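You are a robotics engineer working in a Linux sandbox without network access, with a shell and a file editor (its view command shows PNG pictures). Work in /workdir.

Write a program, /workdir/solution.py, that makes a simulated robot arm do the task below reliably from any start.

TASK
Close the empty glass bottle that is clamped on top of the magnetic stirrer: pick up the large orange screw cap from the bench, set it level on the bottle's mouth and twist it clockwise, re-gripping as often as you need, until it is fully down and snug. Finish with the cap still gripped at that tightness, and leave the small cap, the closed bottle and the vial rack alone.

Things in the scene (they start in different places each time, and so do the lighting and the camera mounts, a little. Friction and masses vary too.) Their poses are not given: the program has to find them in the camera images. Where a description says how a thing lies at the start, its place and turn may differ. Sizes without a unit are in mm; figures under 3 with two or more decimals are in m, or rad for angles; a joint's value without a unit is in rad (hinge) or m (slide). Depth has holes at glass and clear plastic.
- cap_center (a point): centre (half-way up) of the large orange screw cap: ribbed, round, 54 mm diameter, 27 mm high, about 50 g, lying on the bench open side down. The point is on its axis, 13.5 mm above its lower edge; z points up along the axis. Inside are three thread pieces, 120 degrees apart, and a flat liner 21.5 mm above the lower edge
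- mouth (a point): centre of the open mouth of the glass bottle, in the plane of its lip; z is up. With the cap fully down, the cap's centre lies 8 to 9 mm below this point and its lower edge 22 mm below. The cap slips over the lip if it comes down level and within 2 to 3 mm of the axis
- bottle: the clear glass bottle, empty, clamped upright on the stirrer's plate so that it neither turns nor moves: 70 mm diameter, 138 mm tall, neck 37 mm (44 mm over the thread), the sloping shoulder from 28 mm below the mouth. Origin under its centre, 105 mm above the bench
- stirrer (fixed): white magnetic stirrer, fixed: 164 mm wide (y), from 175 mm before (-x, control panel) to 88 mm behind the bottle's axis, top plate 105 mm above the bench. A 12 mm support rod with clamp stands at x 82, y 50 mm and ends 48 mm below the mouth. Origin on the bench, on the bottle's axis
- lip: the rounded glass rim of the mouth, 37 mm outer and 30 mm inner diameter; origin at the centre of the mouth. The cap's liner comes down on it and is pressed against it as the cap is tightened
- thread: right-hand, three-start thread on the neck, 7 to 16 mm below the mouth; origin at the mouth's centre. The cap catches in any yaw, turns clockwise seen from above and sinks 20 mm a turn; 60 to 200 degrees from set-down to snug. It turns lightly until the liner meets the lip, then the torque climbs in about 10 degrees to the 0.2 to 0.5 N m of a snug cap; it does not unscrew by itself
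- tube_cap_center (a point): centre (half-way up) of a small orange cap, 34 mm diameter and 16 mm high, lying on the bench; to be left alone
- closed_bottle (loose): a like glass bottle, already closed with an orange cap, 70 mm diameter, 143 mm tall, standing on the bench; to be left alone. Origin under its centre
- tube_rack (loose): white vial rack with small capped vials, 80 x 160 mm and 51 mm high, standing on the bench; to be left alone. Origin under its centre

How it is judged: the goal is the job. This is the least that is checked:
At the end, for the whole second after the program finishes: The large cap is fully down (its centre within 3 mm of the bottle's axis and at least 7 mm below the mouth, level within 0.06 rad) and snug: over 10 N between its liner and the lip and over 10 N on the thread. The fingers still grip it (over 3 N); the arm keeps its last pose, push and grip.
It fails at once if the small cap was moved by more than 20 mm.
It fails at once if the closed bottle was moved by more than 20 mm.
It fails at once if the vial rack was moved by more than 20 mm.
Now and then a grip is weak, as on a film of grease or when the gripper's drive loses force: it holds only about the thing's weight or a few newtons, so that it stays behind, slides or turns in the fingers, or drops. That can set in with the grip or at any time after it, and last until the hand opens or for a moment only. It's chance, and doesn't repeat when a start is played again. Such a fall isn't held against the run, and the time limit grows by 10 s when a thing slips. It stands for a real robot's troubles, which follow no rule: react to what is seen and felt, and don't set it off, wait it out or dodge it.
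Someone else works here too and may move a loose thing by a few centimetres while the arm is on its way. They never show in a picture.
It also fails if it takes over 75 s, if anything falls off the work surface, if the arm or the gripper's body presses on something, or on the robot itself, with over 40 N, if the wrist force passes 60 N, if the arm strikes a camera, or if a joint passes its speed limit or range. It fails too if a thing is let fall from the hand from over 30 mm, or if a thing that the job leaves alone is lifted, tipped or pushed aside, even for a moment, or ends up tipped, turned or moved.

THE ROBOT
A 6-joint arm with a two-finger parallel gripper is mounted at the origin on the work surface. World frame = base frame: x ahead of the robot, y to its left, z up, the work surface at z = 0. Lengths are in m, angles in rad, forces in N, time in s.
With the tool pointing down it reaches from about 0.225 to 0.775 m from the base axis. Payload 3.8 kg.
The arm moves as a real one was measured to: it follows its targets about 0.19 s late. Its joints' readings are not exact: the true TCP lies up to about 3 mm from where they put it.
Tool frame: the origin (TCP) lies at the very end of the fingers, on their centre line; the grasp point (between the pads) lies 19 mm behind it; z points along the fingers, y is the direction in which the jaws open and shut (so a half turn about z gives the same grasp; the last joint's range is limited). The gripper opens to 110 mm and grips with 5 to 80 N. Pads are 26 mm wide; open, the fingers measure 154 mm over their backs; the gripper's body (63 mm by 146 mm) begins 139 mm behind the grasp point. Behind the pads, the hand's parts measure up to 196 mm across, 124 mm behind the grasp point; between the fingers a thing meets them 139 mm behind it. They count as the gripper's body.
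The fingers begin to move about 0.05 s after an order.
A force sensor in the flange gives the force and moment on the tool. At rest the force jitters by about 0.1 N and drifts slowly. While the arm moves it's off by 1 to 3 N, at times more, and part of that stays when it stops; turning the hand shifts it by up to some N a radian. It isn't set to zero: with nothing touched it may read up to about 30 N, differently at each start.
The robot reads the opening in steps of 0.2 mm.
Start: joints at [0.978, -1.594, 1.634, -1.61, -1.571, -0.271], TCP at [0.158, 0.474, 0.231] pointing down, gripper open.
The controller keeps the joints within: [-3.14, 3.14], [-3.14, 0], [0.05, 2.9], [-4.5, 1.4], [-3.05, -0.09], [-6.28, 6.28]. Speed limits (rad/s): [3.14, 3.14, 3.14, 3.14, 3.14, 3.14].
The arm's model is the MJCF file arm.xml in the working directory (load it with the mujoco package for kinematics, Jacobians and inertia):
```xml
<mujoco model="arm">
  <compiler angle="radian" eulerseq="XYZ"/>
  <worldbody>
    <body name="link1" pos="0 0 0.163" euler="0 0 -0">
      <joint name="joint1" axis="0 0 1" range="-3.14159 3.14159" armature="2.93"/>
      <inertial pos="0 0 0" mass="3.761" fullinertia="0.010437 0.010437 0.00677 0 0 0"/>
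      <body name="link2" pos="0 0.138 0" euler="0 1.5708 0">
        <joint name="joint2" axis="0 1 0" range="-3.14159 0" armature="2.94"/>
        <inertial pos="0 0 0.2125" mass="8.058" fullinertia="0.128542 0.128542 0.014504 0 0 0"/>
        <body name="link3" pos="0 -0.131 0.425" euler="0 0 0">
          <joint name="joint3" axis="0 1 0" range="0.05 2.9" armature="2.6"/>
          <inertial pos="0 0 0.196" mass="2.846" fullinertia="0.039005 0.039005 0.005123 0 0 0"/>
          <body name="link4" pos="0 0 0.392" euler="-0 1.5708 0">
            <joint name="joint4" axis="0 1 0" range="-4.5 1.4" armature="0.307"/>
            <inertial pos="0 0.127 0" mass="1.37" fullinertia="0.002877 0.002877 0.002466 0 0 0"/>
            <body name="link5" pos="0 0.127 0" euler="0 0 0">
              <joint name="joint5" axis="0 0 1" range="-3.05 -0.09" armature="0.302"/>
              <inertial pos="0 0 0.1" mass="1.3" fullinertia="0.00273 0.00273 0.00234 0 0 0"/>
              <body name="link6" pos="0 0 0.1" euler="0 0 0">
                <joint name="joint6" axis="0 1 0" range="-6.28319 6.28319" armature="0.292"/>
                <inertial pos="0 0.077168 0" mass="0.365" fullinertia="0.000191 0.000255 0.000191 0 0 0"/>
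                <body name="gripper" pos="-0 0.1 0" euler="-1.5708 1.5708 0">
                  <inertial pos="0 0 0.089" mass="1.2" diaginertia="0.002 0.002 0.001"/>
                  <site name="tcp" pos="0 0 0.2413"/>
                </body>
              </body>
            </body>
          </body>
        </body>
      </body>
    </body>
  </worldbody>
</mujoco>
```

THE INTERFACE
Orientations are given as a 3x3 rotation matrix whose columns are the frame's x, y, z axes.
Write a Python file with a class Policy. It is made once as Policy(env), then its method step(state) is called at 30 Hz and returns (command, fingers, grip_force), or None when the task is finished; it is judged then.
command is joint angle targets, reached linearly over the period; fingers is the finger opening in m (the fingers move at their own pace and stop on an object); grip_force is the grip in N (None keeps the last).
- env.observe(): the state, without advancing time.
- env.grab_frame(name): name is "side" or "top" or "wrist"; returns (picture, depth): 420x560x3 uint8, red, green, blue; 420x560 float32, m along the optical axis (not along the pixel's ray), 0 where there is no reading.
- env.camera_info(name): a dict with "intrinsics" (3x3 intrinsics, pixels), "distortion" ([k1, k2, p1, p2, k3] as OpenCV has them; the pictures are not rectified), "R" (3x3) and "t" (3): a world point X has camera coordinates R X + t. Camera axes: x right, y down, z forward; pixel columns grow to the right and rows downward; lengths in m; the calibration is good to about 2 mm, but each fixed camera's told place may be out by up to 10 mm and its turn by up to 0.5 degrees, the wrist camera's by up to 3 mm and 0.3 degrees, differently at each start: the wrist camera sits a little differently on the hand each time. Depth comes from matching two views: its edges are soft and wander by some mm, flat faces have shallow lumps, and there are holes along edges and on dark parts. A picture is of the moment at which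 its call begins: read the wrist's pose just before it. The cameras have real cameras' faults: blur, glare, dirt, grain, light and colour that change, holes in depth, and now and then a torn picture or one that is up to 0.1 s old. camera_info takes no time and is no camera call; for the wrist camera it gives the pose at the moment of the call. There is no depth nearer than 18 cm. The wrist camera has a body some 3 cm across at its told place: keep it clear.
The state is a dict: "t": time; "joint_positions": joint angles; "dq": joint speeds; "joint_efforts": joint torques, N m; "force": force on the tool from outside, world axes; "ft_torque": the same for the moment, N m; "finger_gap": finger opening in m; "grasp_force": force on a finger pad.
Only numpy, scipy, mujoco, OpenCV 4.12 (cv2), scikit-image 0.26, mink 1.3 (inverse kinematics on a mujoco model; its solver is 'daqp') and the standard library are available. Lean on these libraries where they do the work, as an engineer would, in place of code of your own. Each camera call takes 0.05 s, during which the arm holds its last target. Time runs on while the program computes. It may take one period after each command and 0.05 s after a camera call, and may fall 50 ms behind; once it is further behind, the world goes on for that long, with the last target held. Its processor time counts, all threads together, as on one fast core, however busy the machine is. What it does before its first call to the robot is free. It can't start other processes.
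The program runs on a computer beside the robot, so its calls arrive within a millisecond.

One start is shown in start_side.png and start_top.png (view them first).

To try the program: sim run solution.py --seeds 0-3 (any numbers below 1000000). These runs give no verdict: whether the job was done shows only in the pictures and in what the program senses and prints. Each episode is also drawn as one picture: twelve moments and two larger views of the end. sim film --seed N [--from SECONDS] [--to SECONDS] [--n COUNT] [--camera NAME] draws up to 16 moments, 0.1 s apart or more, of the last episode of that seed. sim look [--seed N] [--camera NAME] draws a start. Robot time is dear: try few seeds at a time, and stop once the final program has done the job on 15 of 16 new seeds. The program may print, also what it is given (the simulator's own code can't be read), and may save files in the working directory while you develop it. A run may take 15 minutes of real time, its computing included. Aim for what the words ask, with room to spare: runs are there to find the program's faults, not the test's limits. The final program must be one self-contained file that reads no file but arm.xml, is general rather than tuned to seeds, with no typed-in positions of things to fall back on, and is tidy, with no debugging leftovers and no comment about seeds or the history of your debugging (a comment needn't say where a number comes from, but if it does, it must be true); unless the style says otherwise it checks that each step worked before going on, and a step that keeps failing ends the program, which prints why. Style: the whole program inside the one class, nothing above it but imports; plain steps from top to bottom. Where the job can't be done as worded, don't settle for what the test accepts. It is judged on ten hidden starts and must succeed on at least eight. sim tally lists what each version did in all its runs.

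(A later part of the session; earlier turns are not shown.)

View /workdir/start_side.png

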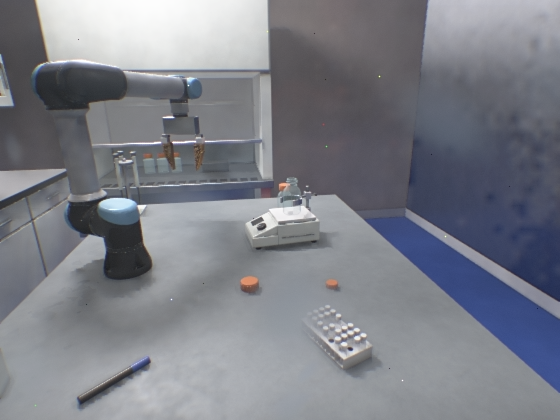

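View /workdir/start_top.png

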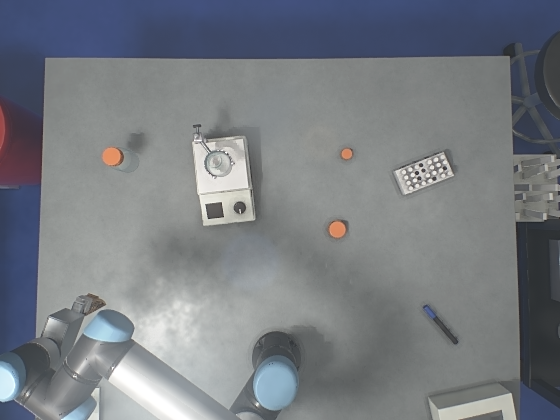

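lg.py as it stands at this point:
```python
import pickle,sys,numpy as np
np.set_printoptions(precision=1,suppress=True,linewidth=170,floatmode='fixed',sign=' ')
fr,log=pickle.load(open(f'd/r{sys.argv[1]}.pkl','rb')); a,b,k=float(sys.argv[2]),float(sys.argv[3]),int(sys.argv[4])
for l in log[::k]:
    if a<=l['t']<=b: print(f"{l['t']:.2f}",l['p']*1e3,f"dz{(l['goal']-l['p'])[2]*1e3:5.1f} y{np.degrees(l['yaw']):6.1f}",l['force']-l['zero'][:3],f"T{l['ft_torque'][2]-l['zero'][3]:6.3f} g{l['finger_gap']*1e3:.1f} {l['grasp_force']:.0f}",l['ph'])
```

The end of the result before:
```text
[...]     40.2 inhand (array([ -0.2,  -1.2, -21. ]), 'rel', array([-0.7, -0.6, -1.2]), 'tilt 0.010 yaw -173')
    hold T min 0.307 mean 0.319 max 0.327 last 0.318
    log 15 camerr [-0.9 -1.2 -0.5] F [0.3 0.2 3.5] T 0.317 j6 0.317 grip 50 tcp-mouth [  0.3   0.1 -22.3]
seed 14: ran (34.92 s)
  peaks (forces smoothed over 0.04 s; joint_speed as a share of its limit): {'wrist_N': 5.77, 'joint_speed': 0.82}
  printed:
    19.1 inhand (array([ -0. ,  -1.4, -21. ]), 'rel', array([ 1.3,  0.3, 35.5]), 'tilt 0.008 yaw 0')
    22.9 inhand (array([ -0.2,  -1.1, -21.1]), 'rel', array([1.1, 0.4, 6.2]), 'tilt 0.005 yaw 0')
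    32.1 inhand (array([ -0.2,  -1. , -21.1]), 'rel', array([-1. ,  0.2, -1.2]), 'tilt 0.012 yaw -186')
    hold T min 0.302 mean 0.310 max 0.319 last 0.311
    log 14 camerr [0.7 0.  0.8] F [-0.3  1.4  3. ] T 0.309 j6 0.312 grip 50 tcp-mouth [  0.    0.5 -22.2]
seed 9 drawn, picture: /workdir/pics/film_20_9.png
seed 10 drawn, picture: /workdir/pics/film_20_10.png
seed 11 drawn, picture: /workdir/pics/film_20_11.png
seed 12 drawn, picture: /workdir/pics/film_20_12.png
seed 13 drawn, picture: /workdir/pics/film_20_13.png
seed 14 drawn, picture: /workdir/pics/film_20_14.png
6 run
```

```bash
cd /workdir; python lg.py 11 19 28 6; echo; python lg.py 15 23 33 8; echo; python lg.py 13 27.5 36 3; python lg.py 12 0 4 6;  python lg.py 12 6 9 4
```

```text
19.15 [ 590.1  101.9  252.5] dz -0.5 y -80.2 [-0.1  0.0 -0.5] T-0.010 g51.2 50 set_cap_down/move/wait
19.35 [ 590.0  101.9  251.9] dz  0.0 y -80.2 [-0.1 -0.1 -0.7] T-0.002 g51.2 50 set_cap_down/tare/wait
19.55 [ 590.1  101.9  251.9] dz -1.0 y -80.2 [-0.2  0.1 -0.3] T 0.006 g51.2 50 set_cap_down/lower
19.75 [ 590.1  101.9  250.9] dz -1.6 y -80.2 [-0.2  0.2  0.4] T-0.002 g51.2 50 set_cap_down/lower
19.95 [ 590.1  102.0  249.4] dz -1.7 y -80.2 [-0.1 -0.2 -0.3] T 0.009 g51.2 50 set_cap_down/lower
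20.15 [ 590.1  101.9  247.7] dz -1.6 y -80.2 [-0.3  0.2 -0.5] T 0.004 g51.2 50 set_cap_down/lower
20.35 [ 590.1  101.9  246.2] dz -1.7 y -80.2 [ 0.0 -0.1  0.0] T 0.005 g51.2 50 set_cap_down/lower
20.55 [ 590.1  101.9  244.6] dz -1.7 y -80.2 [-0.7 -0.1  0.1] T 0.009 g51.2 50 set_cap_down/lower
20.75 [ 590.1  101.9  243.0] dz -1.7 y -80.2 [ 0.1 -0.0 -0.0] T 0.003 g51.2 50 set_cap_down/lower
20.95 [ 590.1  101.9  241.4] dz -1.7 y -80.2 [-0.0 -0.1  0.3] T 0.006 g51.4 19 set_cap_down/lower
21.15 [ 590.1  101.9  239.8] dz -1.7 y -80.2 [-0.3  0.4 -0.2] T 0.001 g51.4 19 set_cap_down/lower
21.35 [ 590.1  101.9  238.2] dz -1.7 y -80.2 [-0.6 -0.1  0.1] T 0.010 g51.4 19 set_cap_down/lower
21.55 [ 590.1  101.9  236.6] dz -1.7 y -80.2 [-0.5  0.5 -0.2] T 0.009 g51.4 19 set_cap_down/lower
21.75 [ 590.1  101.9  235.0] dz -1.7 y -80.1 [-0.1  0.3 -0.1] T 0.012 g51.4 19 set_cap_down/lower
21.95 [ 590.1  101.9  233.4] dz -1.7 y -80.2 [-0.4  0.6 -0.0] T 0.019 g51.4 19 set_cap_down/lower
22.15 [ 590.1  102.0  231.8] dz -1.7 y -80.1 [-0.5  0.7 -0.2] T 0.017 g51.4 19 set_cap_down/lower
22.35 [ 590.1  101.9  230.2] dz -1.7 y -80.2 [-0.2  0.3 -0.1] T 0.009 g51.4 19 set_cap_down/lower
22.55 [ 590.1  101.9  228.6] dz -1.1 y -80.2 [-0.6  0.2  1.7] T 0.005 g51.4 19 set_cap_down/lower
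22.75 [ 590.1  101.9  227.8] dz -0.3 y -80.2 [-0.4  0.0  3.0] T 0.005 g51.4 19 set_cap_down/lower
22.95 [ 590.2  101.9  227.7] dz -0.3 y -80.2 [-0.7  0.4  2.7] T 0.000 g51.5 19 set_cap_down/comply
23.15 [ 590.2  101.9  227.7] dz -0.3 y -80.2 [-1.1  0.1  2.9] T 0.006 g51.5 19 set_cap_down/comply
23.50 [ 590.1  101.9  227.5] dz  0.1 y -80.2 [-0.1 -0.2  0.5] T 0.004 g66.3 0 regrip/release/wait
23.70 [ 590.1  101.9  227.6] dz -0.0 y -80.2 [-0.3  0.0  0.5] T 0.002 g71.9 0 regrip/release/wait
23.90 [ 590.2  101.9  227.6] dz  0.0 y -80.1 [ 0.2 -0.0  0.7] T-0.003 g72.0 0 regrip/move
24.10 [ 590.2  101.8  227.6] dz -0.0 y -80.2 [-0.3  0.1  0.5] T 0.005 g72.0 0 regrip/move/wait
24.30 [ 590.2  101.7  227.6] dz -0.0 y -80.2 [-0.2 -0.1  0.6] T 0.007 g72.0 0 regrip/move/wait
24.50 [ 590.1  101.8  227.6] dz -0.0 y -80.2 [-0.0  0.1  0.4] T 0.003 g72.0 0 regrip/move/wait
24.85 [ 590.1  101.7  227.6] dz  0.0 y -80.2 [-0.3  0.6  0.5] T 0.000 g72.0 0 regrip/tare/wait
25.05 [ 590.1  101.7  228.0] dz  0.7 y -80.2 [ 0.0 -0.3 -0.3] T 0.004 g72.0 0 regrip/move/wait
25.25 [ 590.1  101.7  228.6] dz  0.1 y -80.2 [ 0.0 -0.4  0.2] T 0.004 g72.0 0 regrip/grip/wait
25.45 [ 590.1  101.7  228.7] dz -0.0 y -80.2 [-0.2  0.2 -0.1] T 0.006 g49.4 50 regrip/grip/wait
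25.65 [ 590.1  101.7  228.7] dz  0.0 y -80.2 [-0.4 -0.2 -0.3] T 0.004 g49.4 50 regrip/grip/wait
25.85 [ 590.1  101.8  228.7] dz  0.0 y -80.2 [-0.1  0.0 -0.3] T-0.002 g49.4 50 regrip/grip/wait
26.05 [ 590.1  101.7  228.7] dz -0.3 y -80.3 [ 0.0  0.0 -0.2] T 0.008 g49.4 50 twist_cap/comply
26.25 [ 590.2  101.7  228.4] dz -0.5 y -83.5 [-0.4  0.0  0.3] T 0.014 g49.4 50 twist_cap/comply
26.45 [ 590.2  101.7  228.1] dz -0.6 y -88.4 [ 0.4 -0.4  1.5] T 0.005 g49.4 50 twist_cap/comply
26.65 [ 590.2  101.7  227.7] dz -0.4 y -93.5 [-0.1 -0.3  1.6] T 0.009 g49.4 50 twist_cap/comply
26.85 [ 590.2  101.7  227.5] dz -0.3 y -98.6 [-0.0  0.3  1.2] T 0.016 g49.4 50 twist_cap/comply
27.05 [ 590.2  101.7  227.3] dz -0.2 y-103.8 [ 0.1 -0.4  0.7] T 0.005 g49.4 50 twist_cap/comply
27.25 [ 590.1  101.7  227.1] dz -0.2 y-108.9 [-0.4  0.1  0.0] T 0.002 g49.4 50 twist_cap/comply
27.45 [ 590.2  101.7  227.0] dz -0.3 y-114.1 [ 0.4  0.2  0.1] T 0.016 g49.4 50 twist_cap/comply
27.65 [ 590.2  101.7  226.8] dz -0.3 y-119.3 [ 0.2  0.2  1.4] T 0.013 g49.4 50 twist_cap/comply
27.85 [ 590.3  101.7  226.8] dz -0.4 y-124.4 [ 0.3  0.3  1.9] T 0.020 g49.4 50 twist_cap/comply

23.05 [ 589.6  181.4  260.3] dz -8.3 y -72.7 [-0.2  0.1 -0.3] T 0.000 g52.1 11 set_cap_down/move/wait
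23.32 [ 589.5  181.4  252.7] dz -0.7 y -72.7 [-0.4 -0.4 -1.2] T-0.002 g52.1 11 set_cap_down/move/wait
23.58 [ 589.5  181.4  252.0] dz  0.0 y -72.7 [-0.4 -0.4 -0.8] T 0.008 g52.1 11 set_cap_down/tare/wait
23.85 [ 589.5  181.4  251.5] dz -1.4 y -72.7 [-0.3 -0.2  0.1] T 0.003 g52.1 11 set_cap_down/lower
24.12 [ 589.5  181.4  249.6] dz -1.6 y -72.7 [-0.6  0.1 -0.4] T 0.006 g52.1 11 set_cap_down/lower
24.38 [ 589.5  181.4  247.5] dz -1.7 y -72.7 [-0.2 -0.0 -0.1] T 0.011 g52.1 11 set_cap_down/lower
24.65 [ 589.5  181.4  245.4] dz -1.7 y -72.7 [ 0.2  0.0 -0.2] T-0.005 g52.1 11 set_cap_down/lower
24.92 [ 589.5  181.4  243.3] dz -1.7 y -72.7 [-0.2  0.3 -0.3] T-0.001 g52.1 11 set_cap_down/lower
25.18 [ 589.5  181.4  241.1] dz -1.7 y -72.7 [ 0.0 -0.3  0.2] T 0.002 g52.1 11 set_cap_down/lower
25.45 [ 589.5  181.4  239.0] dz -1.7 y -72.7 [-0.0  0.2 -0.0] T-0.005 g52.1 11 set_cap_down/lower
25.72 [ 589.5  181.4  236.9] dz -1.7 y -72.7 [-0.1  0.0 -0.2] T-0.009 g52.1 11 set_cap_down/lower
25.98 [ 589.5  181.4  234.7] dz -1.6 y -72.7 [ 0.0  0.3 -0.1] T-0.004 g52.1 11 set_cap_down/lower
26.25 [ 589.5  181.4  232.7] dz -1.8 y -72.7 [-0.2  0.0  1.4] T 0.000 g52.1 11 set_cap_down/lower
26.52 [ 589.5  181.4  230.6] dz -1.8 y -72.7 [-0.4  0.3  2.0] T-0.008 g52.3 11 set_cap_down/lower
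26.78 [ 589.5  181.4  228.5] dz -1.0 y -72.7 [-0.7  0.1  1.7] T 0.008 g52.3 11 set_cap_down/lower
27.05 [ 589.6  181.4  227.7] dz -0.2 y -72.7 [-0.7 -0.0  2.0] T-0.001 g52.4 11 set_cap_down/lower
27.32 [ 589.5  181.4  227.5] dz -0.2 y -72.7 [-0.6  0.2  1.9] T-0.003 g52.4 11 set_cap_down/comply
27.73 [ 589.5  181.4  227.4] dz  0.1 y -72.7 [-0.3  0.2  1.0] T-0.010 g69.3 0 regrip/release/wait
28.00 [ 589.6  181.3  227.4] dz  0.0 y -72.7 [-0.3  0.1  0.7] T 0.007 g72.0 0 regrip/release/wait
28.27 [ 589.5  181.4  227.5] dz -0.0 y -72.7 [ 0.1  0.3  0.9] T 0.004 g72.0 0 regrip/move/wait
28.53 [ 589.5  181.4  227.5] dz -0.0 y -72.7 [-0.4  0.3  0.9] T 0.000 g72.0 0 regrip/move/wait
28.95 [ 589.5  181.4  227.5] dz -0.0 y -72.7 [-0.3  0.2  0.8] T 0.002 g72.0 0 regrip/tare/wait
29.22 [ 589.4  181.4  227.9] dz  5.3 y -72.7 [ 0.0 -0.2 -0.4] T 0.001 g72.0 0 regrip/move
29.48 [ 589.5  181.4  232.5] dz  0.7 y -72.7 [ 0.5 -0.1 -0.8] T-0.006 g72.0 0 regrip/move/wait
29.75 [ 589.5  181.4  233.1] dz  0.0 y -72.7 [ 0.2 -0.3 -1.1] T-0.008 g49.4 50 regrip/grip/wait
30.02 [ 589.5  181.4  233.1] dz  0.0 y -72.7 [ 0.4  0.1 -1.0] T-0.007 g50.9 25 regrip/grip/wait
30.28 [ 589.5  181.4  233.1] dz  0.1 y -72.7 [ 0.4 -0.3 -1.1] T-0.004 g50.9 25 regrip/grip/release/wait
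30.55 [ 589.5  181.4  233.1] dz -0.0 y -72.7 [-0.1 -0.3 -0.8] T-0.010 g71.9 0 regrip/grip/release/wait
30.82 [ 589.5  181.5  233.2] dz -0.0 y -72.7 [ 0.2 -0.3 -0.9] T-0.010 g70.4 0 regrip/grip/wait
31.08 [ 589.5  181.5  233.2] dz -0.0 y -72.7 [ 0.4 -0.6 -1.0] T-0.012 g49.4 50 regrip/grip/wait
31.35 [ 589.5  181.4  233.1] dz -0.0 y -72.7 [ 0.4 -0.6 -0.8] T-0.007 g49.4 50 regrip/grip/wait
31.62 [ 589.5  181.4  233.0] dz -0.4 y -73.5 [ 0.2 -0.7 -0.7] T-0.004 g49.4 50 twist_cap/comply
31.88 [ 589.6  181.4  232.6] dz -0.6 y -79.2 [-0.2 -0.7  1.0] T 0.005 g49.4 50 twist_cap/comply
32.15 [ 589.6  181.5  232.1] dz -0.7 y -86.0 [ 0.6 -0.2  1.7] T 0.003 g49.4 50 twist_cap/comply
32.42 [ 589.7  181.4  231.7] dz -0.7 y -92.9 [ 0.6 -0.9  3.5] T 0.012 g49.4 50 twist_cap/comply
32.68 [ 589.7  181.4  231.2] dz -0.7 y -99.8 [ 0.2 -0.6  3.6] T 0.005 g49.4 50 twist_cap/comply
32.95 [ 589.7  181.4  230.8] dz -0.7 y-106.6 [ 0.0 -0.3  3.9] T 0.014 g49.4 50 twist_cap/comply

27.55 [ 530.3  131.4  226.7] dz -0.3 y-162.3 [ 0.4  0.0  2.9] T 0.014 g51.2 50 twist_cap/comply
27.65 [ 530.4  131.5  226.7] dz -0.3 y-164.9 [ 0.6 -0.6  3.1] T 0.027 g51.2 50 twist_cap/comply
27.75 [ 530.4  131.5  226.7] dz -0.3 y-167.5 [ 0.5 -0.1  3.4] T 0.033 g51.2 50 twist_cap/comply
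27.85 [ 530.3  131.5  226.6] dz -0.2 y-170.1 [ 0.9 -0.3  3.1] T 0.042 g51.2 50 twist_cap/comply
27.95 [ 530.4  131.5  226.6] dz -0.3 y-172.6 [ 0.8 -0.2  2.6] T 0.059 g51.2 50 twist_cap/comply
28.05 [ 530.4  131.6  226.6] dz -0.3 y-175.2 [ 1.7 -0.5  1.8] T 0.099 g51.2 50 twist_cap/comply
28.15 [ 530.4  131.5  226.5] dz -0.2 y-177.8 [ 0.7 -0.8  2.3] T 0.123 g51.2 50 twist_cap/comply
28.25 [ 530.3  131.6  226.5] dz -0.3 y-180.2 [ 0.3 -0.6  3.3] T 0.177 g51.2 50 twist_cap/comply
28.35 [ 530.3  131.6  226.5] dz -0.3 y-182.4 [ 0.6 -0.6  3.0] T 0.202 g51.2 50 twist_cap/comply
28.45 [ 530.4  131.6  226.5] dz -0.3 y-184.5 [ 1.8 -0.8  2.0] T 0.238 g51.2 50 twist_cap/comply
28.55 [ 530.5  131.6  226.4] dz -0.3 y-186.2 [ 1.9 -1.2  1.8] T 0.258 g51.2 50 twist_cap/comply
28.65 [ 530.5  131.5  226.3] dz -0.3 y-187.8 [ 2.0 -1.3  1.8] T 0.285 g51.2 50 twist_cap/comply
28.75 [ 530.4  131.6  226.4] dz -0.3 y-189.1 [ 0.6 -1.3  2.9] T 0.279 g51.2 50 twist_cap/comply
28.85 [ 530.3  131.6  226.3] dz -0.3 y-190.2 [-0.4 -0.9  3.6] T 0.292 g51.2 50 twist_cap/comply
28.95 [ 530.3  131.8  226.3] dz -0.3 y-191.3 [-0.5 -0.1  3.8] T 0.306 g51.2 50 twist_cap/comply
29.05 [ 530.3  131.8  226.3] dz -0.2 y-192.3 [-0.5 -0.1  3.6] T 0.324 g51.2 50 twist_cap/comply
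29.15 [ 530.3  131.8  226.2] dz -0.2 y-193.2 [-0.2  0.1  3.3] T 0.248 g51.2 50 twist_cap/comply
29.25 [ 530.4  131.8  226.2] dz -0.3 y-194.0 [ 0.4 -0.4  2.8] T 0.310 g51.2 50 twist_cap/comply
29.35 [ 530.4  131.7  226.2] dz -0.3 y-194.8 [ 0.4 -1.4  2.7] T 0.227 g51.2 50 twist_cap/comply
29.45 [ 530.4  131.6  226.2] dz -0.2 y-195.7 [ 0.8 -1.9  2.8] T 0.299 g51.2 50 twist_cap/comply
29.55 [ 530.5  131.6  226.2] dz -0.3 y-196.7 [ 0.4 -2.4  3.5] T 0.106 g51.2 50 twist_cap/comply
29.65 [ 530.4  131.5  226.1] dz -0.2 y-197.7 [-0.8 -2.5  3.5] T 0.371 g51.2 50 twist_cap/comply
29.75 [ 530.4  131.5  226.1] dz -0.3 y-198.7 [-0.7 -2.4  3.1] T 0.519 g51.2 50 twist_cap/wait
29.85 [ 530.3  131.6  226.0] dz -0.2 y-199.6 [-0.9 -1.6  3.3] T 0.425 g51.2 50 twist_cap/wait
29.95 [ 530.3  131.6  226.1] dz -0.2 y-200.1 [-1.2 -1.5  3.8] T 0.360 g51.2 50 twist_cap/wait
30.05 [ 530.2  131.7  226.1] dz -0.2 y-200.3 [-3.0 -0.5  5.5] T 0.223 g51.2 50 twist_cap/wait
30.15 [ 530.1  131.7  226.1] dz -0.2 y-200.3 [-3.3 -0.2  5.3] T 0.198 g51.2 50 twist_cap/wait
30.25 [ 530.1  131.8  226.1] dz -0.2 y-200.4 [-3.0 -0.0  5.3] T 0.192 g51.2 50 twist_cap/wait
30.35 [ 530.2  131.8  226.1] dz -0.2 y-200.4 [-3.0  0.2  5.5] T 0.191 g51.2 50 twist_cap/wait
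30.45 [ 530.2  131.9  226.1] dz -0.2 y-200.4 [-2.9  0.4  5.3] T 0.194 g51.2 50 twist_cap/comply
30.55 [ 530.2  131.9  226.1] dz -0.2 y-200.5 [-2.4  0.6  4.8] T 0.244 g51.2 50 twist_cap/comply
30.65 [ 530.2  131.9  226.2] dz -0.2 y-201.2 [-1.3  0.8  4.4] T 0.392 g51.2 50 twist_cap/comply
30.75 [ 530.3  131.9  226.2] dz -0.3 y-202.3 [-0.1  0.3  3.0] T 0.473 g51.2 50 twist_cap/comply
30.85 [ 530.3  131.8  226.1] dz -0.2 y-203.1 [-0.1 -0.4  3.7] T 0.428 g51.2 50 twist_cap/wait
30.95 [ 530.3  131.7  226.1] dz -0.2 y-203.6 [-0.9 -1.6  3.9] T 0.313 g51.2 50 twist_cap/wait
31.05 [ 530.2  131.6  226.1] dz -0.1 y-203.8 [-0.7 -1.6  3.2] T 0.206 g51.2 50 twist_cap/wait
31.15 [ 530.3  131.7  226.1] dz -0.2 y-203.9 [-0.8 -1.6  3.2] T 0.184 g51.2 50 twist_cap/wait
31.25 [ 530.3  131.6  226.1] dz -0.1 y-203.9 [-0.9 -2.4  3.4] T 0.186 g51.2 50 twist_cap/wait
31.35 [ 530.3  131.7  226.1] dz -0.2 y-203.9 [-1.2 -1.5  3.4] T 0.155 g51.2 50 twist_cap/wait
31.45 [ 530.2  131.7  226.1] dz -0.2 y-203.9 [-1.0 -1.4  3.4] T 0.159 g51.2 50 twist_cap/wait
31.55 [ 530.2  131.7  226.1] dz -0.2 y-203.9 [-1.4 -1.0  3.3] T 0.179 g51.2 50 twist_cap/comply
31.65 [ 530.2  131.6  226.1] dz -0.2 y-204.5 [-1.1 -2.0  3.5] T 0.345 g51.2 50 twist_cap/comply
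31.75 [ 530.3  131.6  226.1] dz -0.2 y-205.7 [-0.9 -1.4  4.0] T 0.330 g51.2 50 twist_cap/comply
31.85 [ 530.3  131.6  226.1] dz -0.2 y-206.8 [ 0.2 -2.0  3.7] T 0.569 g51.2 50 twist_cap/comply
31.95 [ 530.4  131.6  226.1] dz -0.2 y-207.7 [ 0.8 -2.0  2.7] T 0.647 g51.2 50 twist_cap/wait
32.05 [ 530.4  131.6  226.1] dz -0.2 y-208.2 [ 0.4 -1.7  2.8] T 0.533 g51.2 50 twist_cap/wait
32.15 [ 530.3  131.6  226.0] dz -0.2 y-208.4 [-0.4 -1.5  3.6] T 0.425 g51.2 50 twist_cap/wait
32.25 [ 530.2  131.7  226.1] dz -0.2 y-208.4 [-1.6 -1.4  3.9] T 0.321 g51.2 50 twist_cap/wait
32.35 [ 530.2  131.7  226.1] dz -0.2 y-208.5 [-1.6 -1.2  3.7] T 0.284 g51.2 50 twist_cap/wait
32.45 [ 530.1  131.8  226.1] dz -0.2 y-208.5 [-2.7 -0.7  5.4] T 0.192 g51.2 50 twist_cap/wait
32.55 [ 530.1  131.8  226.1] dz -0.3 y-208.5 [-3.0 -0.5  4.4] T 0.146 g51.2 50 twist_cap/wait
32.65 [ 530.1  131.8  226.1] dz -0.2 y-208.5 [-2.9 -0.8  5.0] T 0.140 g51.2 50 twist_cap/comply
32.75 [ 530.1  131.8  226.1] dz -0.2 y-209.1 [-1.8 -0.6  4.1] T 0.557 g51.2 50 twist_cap/comply
32.85 [ 530.2  131.8  226.1] dz -0.2 y-210.3 [-0.2 -1.1  2.7] T 0.970 g51.2 50 twist_cap/wait
32.95 [ 530.3  131.8  226.1] dz -0.2 y-211.1 [ 0.6 -0.8  2.1] T 0.969 g51.2 50 twist_cap/wait
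33.05 [ 530.2  131.7  226.0] dz -0.1 y-211.6 [ 0.6 -0.4  1.9] T 0.767 g51.2 50 twist_cap/wait
33.15 [ 530.2  131.7  226.0] dz -0.1 y-211.7 [ 0.3  0.1  3.1] T 0.624 g51.2 50 twist_cap/wait
33.25 [ 530.2  131.8  226.0] dz -0.1 y-211.8 [ 0.2  0.2  3.2] T 0.549 g51.2 50 twist_cap/wait
33.35 [ 530.2  131.8  226.0] dz -0.1 y-211.8 [-0.3  0.1  2.1] T 0.508 g51.2 50 twist_cap/wait
33.45 [ 530.1  131.8  226.0] dz -0.1 y-211.8 [-0.5  0.1  2.2] T 0.466 g51.2 50 twist_cap/wait
33.70 [ 530.2  131.8  226.1] dz -0.1 y-211.8 [-0.7  0.0  3.6] T 0.445 g51.2 50 confirm_closed/wait
33.80 [ 530.1  131.8  226.0] dz -0.1 y-211.8 [-0.3 -0.1  2.3] T 0.448 g51.2 50 confirm_closed/wait
33.90 [ 530.1  131.9  226.0] dz -0.1 y-211.8 [-0.7 -0.2  2.4] T 0.443 g51.2 50 
34.00 [ 530.1  131.8  226.0] dz -0.1 y-211.8 [-0.7  0.2  2.6] T 0.427 g51.2 50 
34.10 [ 530.1  131.9  226.1] dz -0.1 y-211.8 [-0.9  0.1  3.8] T 0.421 g51.2 50 
34.20 [ 530.1  131.9  226.0] dz -0.1 y-211.8 [-0.7  0.0  2.4] T 0.434 g51.2 50 
34.30 [ 530.1  131.9  226.0] dz -0.1 y-211.8 [-1.0 -0.1  2.4] T 0.426 g51.2 50 
34.40 [ 530.1  131.8  226.0] dz -0.1 y-211.8 [-1.0 -0.1  2.9] T 0.424 g51.2 50 
34.50 [ 530.1  131.8  226.0] dz -0.1 y-211.8 [-1.1  0.8  3.8] T 0.435 g51.2 50 
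34.60 [ 530.1  131.8  226.1] dz -0.1 y-211.8 [-1.5 -0.3  3.2] T 0.435 g51.2 50 
34.70 [ 530.1  131.8  226.0] dz -0.1 y-211.8 [-1.2  0.1  2.4] T 0.470 g51.2 50 
34.80 [ 530.1  131.8  226.0] dz -0.1 y-211.9 [-0.9 -0.2  3.4] T 0.387 g51.2 50 
34.90 [ 530.1  131.9  226.1] dz -0.2 y-211.8 [-0.8  0.2  2.6] T 0.423 g51.2 50 
35.00 [ 530.1  131.8  226.0] dz -0.1 y-211.8 [-0.6  0.2  2.8] T 0.429 g51.2 50 
0.00 [ 158.1  474.4  231.1] dz  0.8 y-108.4 [ 0.0  0.0  0.0] T 0.000 g110.5 0 measure_mouth/move
0.25 [ 158.0  474.2  234.7] dz 27.2 y-108.4 [ 0.0  0.0  0.0] T 0.000 g110.0 0 measure_mouth/move
0.45 [ 158.3  474.6  259.8] dz 20.2 y-108.4 [ 0.0  0.0  0.0] T 0.000 g110.0 0 measure_mouth/move/wait
0.65 [ 158.3  474.5  276.7] dz  3.3 y-108.4 [ 0.0  0.0  0.0] T 0.000 g110.0 0 measure_mouth/move
0.85 [ 165.0  468.1  279.5] dz  0.5 y-107.7 [ 0.0  0.0  0.0] T 0.000 g110.0 0 measure_mouth/move
1.05 [ 191.0  444.8  280.0] dz  0.0 y-105.2 [ 0.0  0.0  0.0] T 0.000 g110.0 0 measure_mouth/move
1.25 [ 236.5  404.2  280.1] dz -0.1 y-100.8 [ 0.0  0.0  0.0] T 0.000 g110.0 0 measure_mouth/move
1.45 [ 296.3  350.5  280.1] dz -0.1 y -95.0 [ 0.0  0.0  0.0] T 0.000 g110.0 0 measure_mouth/move
1.65 [ 362.8  290.0  280.1] dz -0.1 y -88.6 [ 0.0  0.0  0.0] T 0.000 g110.0 0 measure_mouth/move
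1.85 [ 428.3  229.7  280.3] dz -0.3 y -82.1 [ 0.0  0.0  0.0] T 0.000 g110.0 0 measure_mouth/move
2.05 [ 485.0  176.6  280.3] dz -0.3 y -76.6 [ 0.0  0.0  0.0] T 0.000 g110.0 0 measure_mouth/move
2.25 [ 526.1  137.6  280.2] dz -0.2 y -72.5 [ 0.0  0.0  0.0] T 0.000 g110.0 0 measure_mouth/move
2.45 [ 546.9  117.6  279.9] dz  0.1 y -70.4 [ 0.0  0.0  0.0] T 0.000 g110.0 0 measure_mouth/move/wait
2.65 [ 551.5  113.1  280.0] dz  0.0 y -69.9 [ 0.0  0.0  0.0] T 0.000 g110.0 0 measure_mouth/move/wait
2.85 [ 552.1  112.5  280.0] dz  0.0 y -69.9 [ 0.0  0.0  0.0] T 0.000 g110.0 0 measure_mouth/move/wait
3.20 [ 552.2  112.4  279.9] dz  0.1 y -69.9 [ 0.0  0.0  0.0] T 0.000 g110.0 0 measure_mouth/move
3.40 [ 552.0  114.0  280.0] dz  0.0 y -71.6 [ 0.0  0.0  0.0] T 0.000 g110.0 0 measure_mouth/move
3.60 [ 551.1  120.2  280.0] dz -0.0 y -78.1 [ 0.0  0.0  0.0] T 0.000 g110.0 0 measure_mouth/move
3.80 [ 549.6  131.3  280.0] dz -0.0 y -89.9 [ 0.0  0.0  0.0] T 0.000 g110.0 0 measure_mouth/move
4.00 [ 547.4  146.7  280.0] dz -0.0 y-106.3 [ 0.0  0.0  0.0] T 0.000 g110.0 0 measure_mouth/move
6.07 [ 528.4  281.7  280.0] dz -0.0 y-249.8 [ 0.0  0.0  0.0] T 0.000 g110.0 0 measure_mouth/move/wait
6.35 [ 528.4  281.7  280.0] dz  0.0 y-249.8 [-0.1 -0.1  0.0] T 0.002 g108.4 0 pick_cap/move/wait
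6.53 [ 528.4  281.7  280.0] dz -0.0 y-249.8 [ 0.1  0.3 -0.0] T 0.007 g73.6 0 pick_cap/move
6.67 [ 528.4  280.4  280.0] dz  0.0 y-249.3 [ 0.2  0.3  0.2] T-0.006 g72.0 0 pick_cap/move
6.80 [ 528.4  273.7  279.9] dz  0.1 y-246.9 [ 0.3  1.6  0.5] T-0.014 g72.0 0 pick_cap/move
6.93 [ 528.6  259.3  280.0] dz  0.0 y-241.8 [ 0.3  2.0  0.4] T-0.022 g72.0 0 pick_cap/move
7.07 [ 529.0  237.3  280.0] dz -0.0 y-234.0 [ 1.1  1.0 -0.1] T-0.021 g72.0 0 pick_cap/move
7.20 [ 529.4  208.3  280.1] dz -0.1 y-223.8 [-0.9  0.3  1.2] T-0.019 g72.0 0 pick_cap/move
7.33 [ 529.8  173.4  280.1] dz -0.1 y-211.5 [ 0.5 -0.3  0.1] T 0.004 g72.0 0 pick_cap/move
7.47 [ 530.3  134.3  280.1] dz -0.1 y-197.7 [ 0.7  0.1  0.6] T 0.000 g72.0 0 pick_cap/move
7.60 [ 530.8   92.6  280.1] dz -0.1 y-182.9 [ 0.9 -0.7  1.9] T-0.002 g72.0 0 pick_cap/move
7.73 [ 531.1   50.2  280.1] dz -0.1 y-167.9 [ 0.6 -0.4  0.8] T 0.004 g72.0 0 pick_cap/move
7.87 [ 531.4    7.6  280.1] dz -0.1 y-152.8 [ 1.3  0.2 -0.3] T 0.016 g72.0 0 pick_cap/move
8.00 [531.6 -32.8 280.1] dz -0.1 y-138.5 [ 0.3 -0.7 -0.4] T 0.015 g72.0 0 pick_cap/move
8.13 [531.6 -68.8 280.0] dz -0.0 y-125.7 [-0.6 -0.6 -0.5] T 0.007 g72.0 0 pick_cap/move
8.27 [531.6 -99.3 280.0] dz  0.0 y-115.0 [ 1.2 -1.1 -0.2] T 0.013 g72.0 0 pick_cap/move
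8.40 [ 531.6 -123.0  280.0] dz -0.0 y-106.6 [-0.1 -0.8  0.5] T 0.015 g72.0 0 pick_cap/move
8.53 [ 531.4 -138.9  280.0] dz  0.0 y-101.0 [-0.2 -0.8 -0.2] T 0.009 g72.0 0 pick_cap/move/wait
8.67 [ 531.4 -146.7  279.9] dz  0.1 y -98.2 [-0.3 -0.6  0.2] T 0.012 g72.0 0 pick_cap/move/wait
8.80 [ 531.3 -149.2  279.9] dz  0.1 y -97.3 [-0.1  0.1  0.1] T 0.010 g72.0 0 pick_cap/move/wait
8.93 [ 531.3 -149.8  280.0] dz  0.0 y -97.0 [-0.1  0.0  0.3] T 0.012 g72.0 0 pick_cap/move/wait
```

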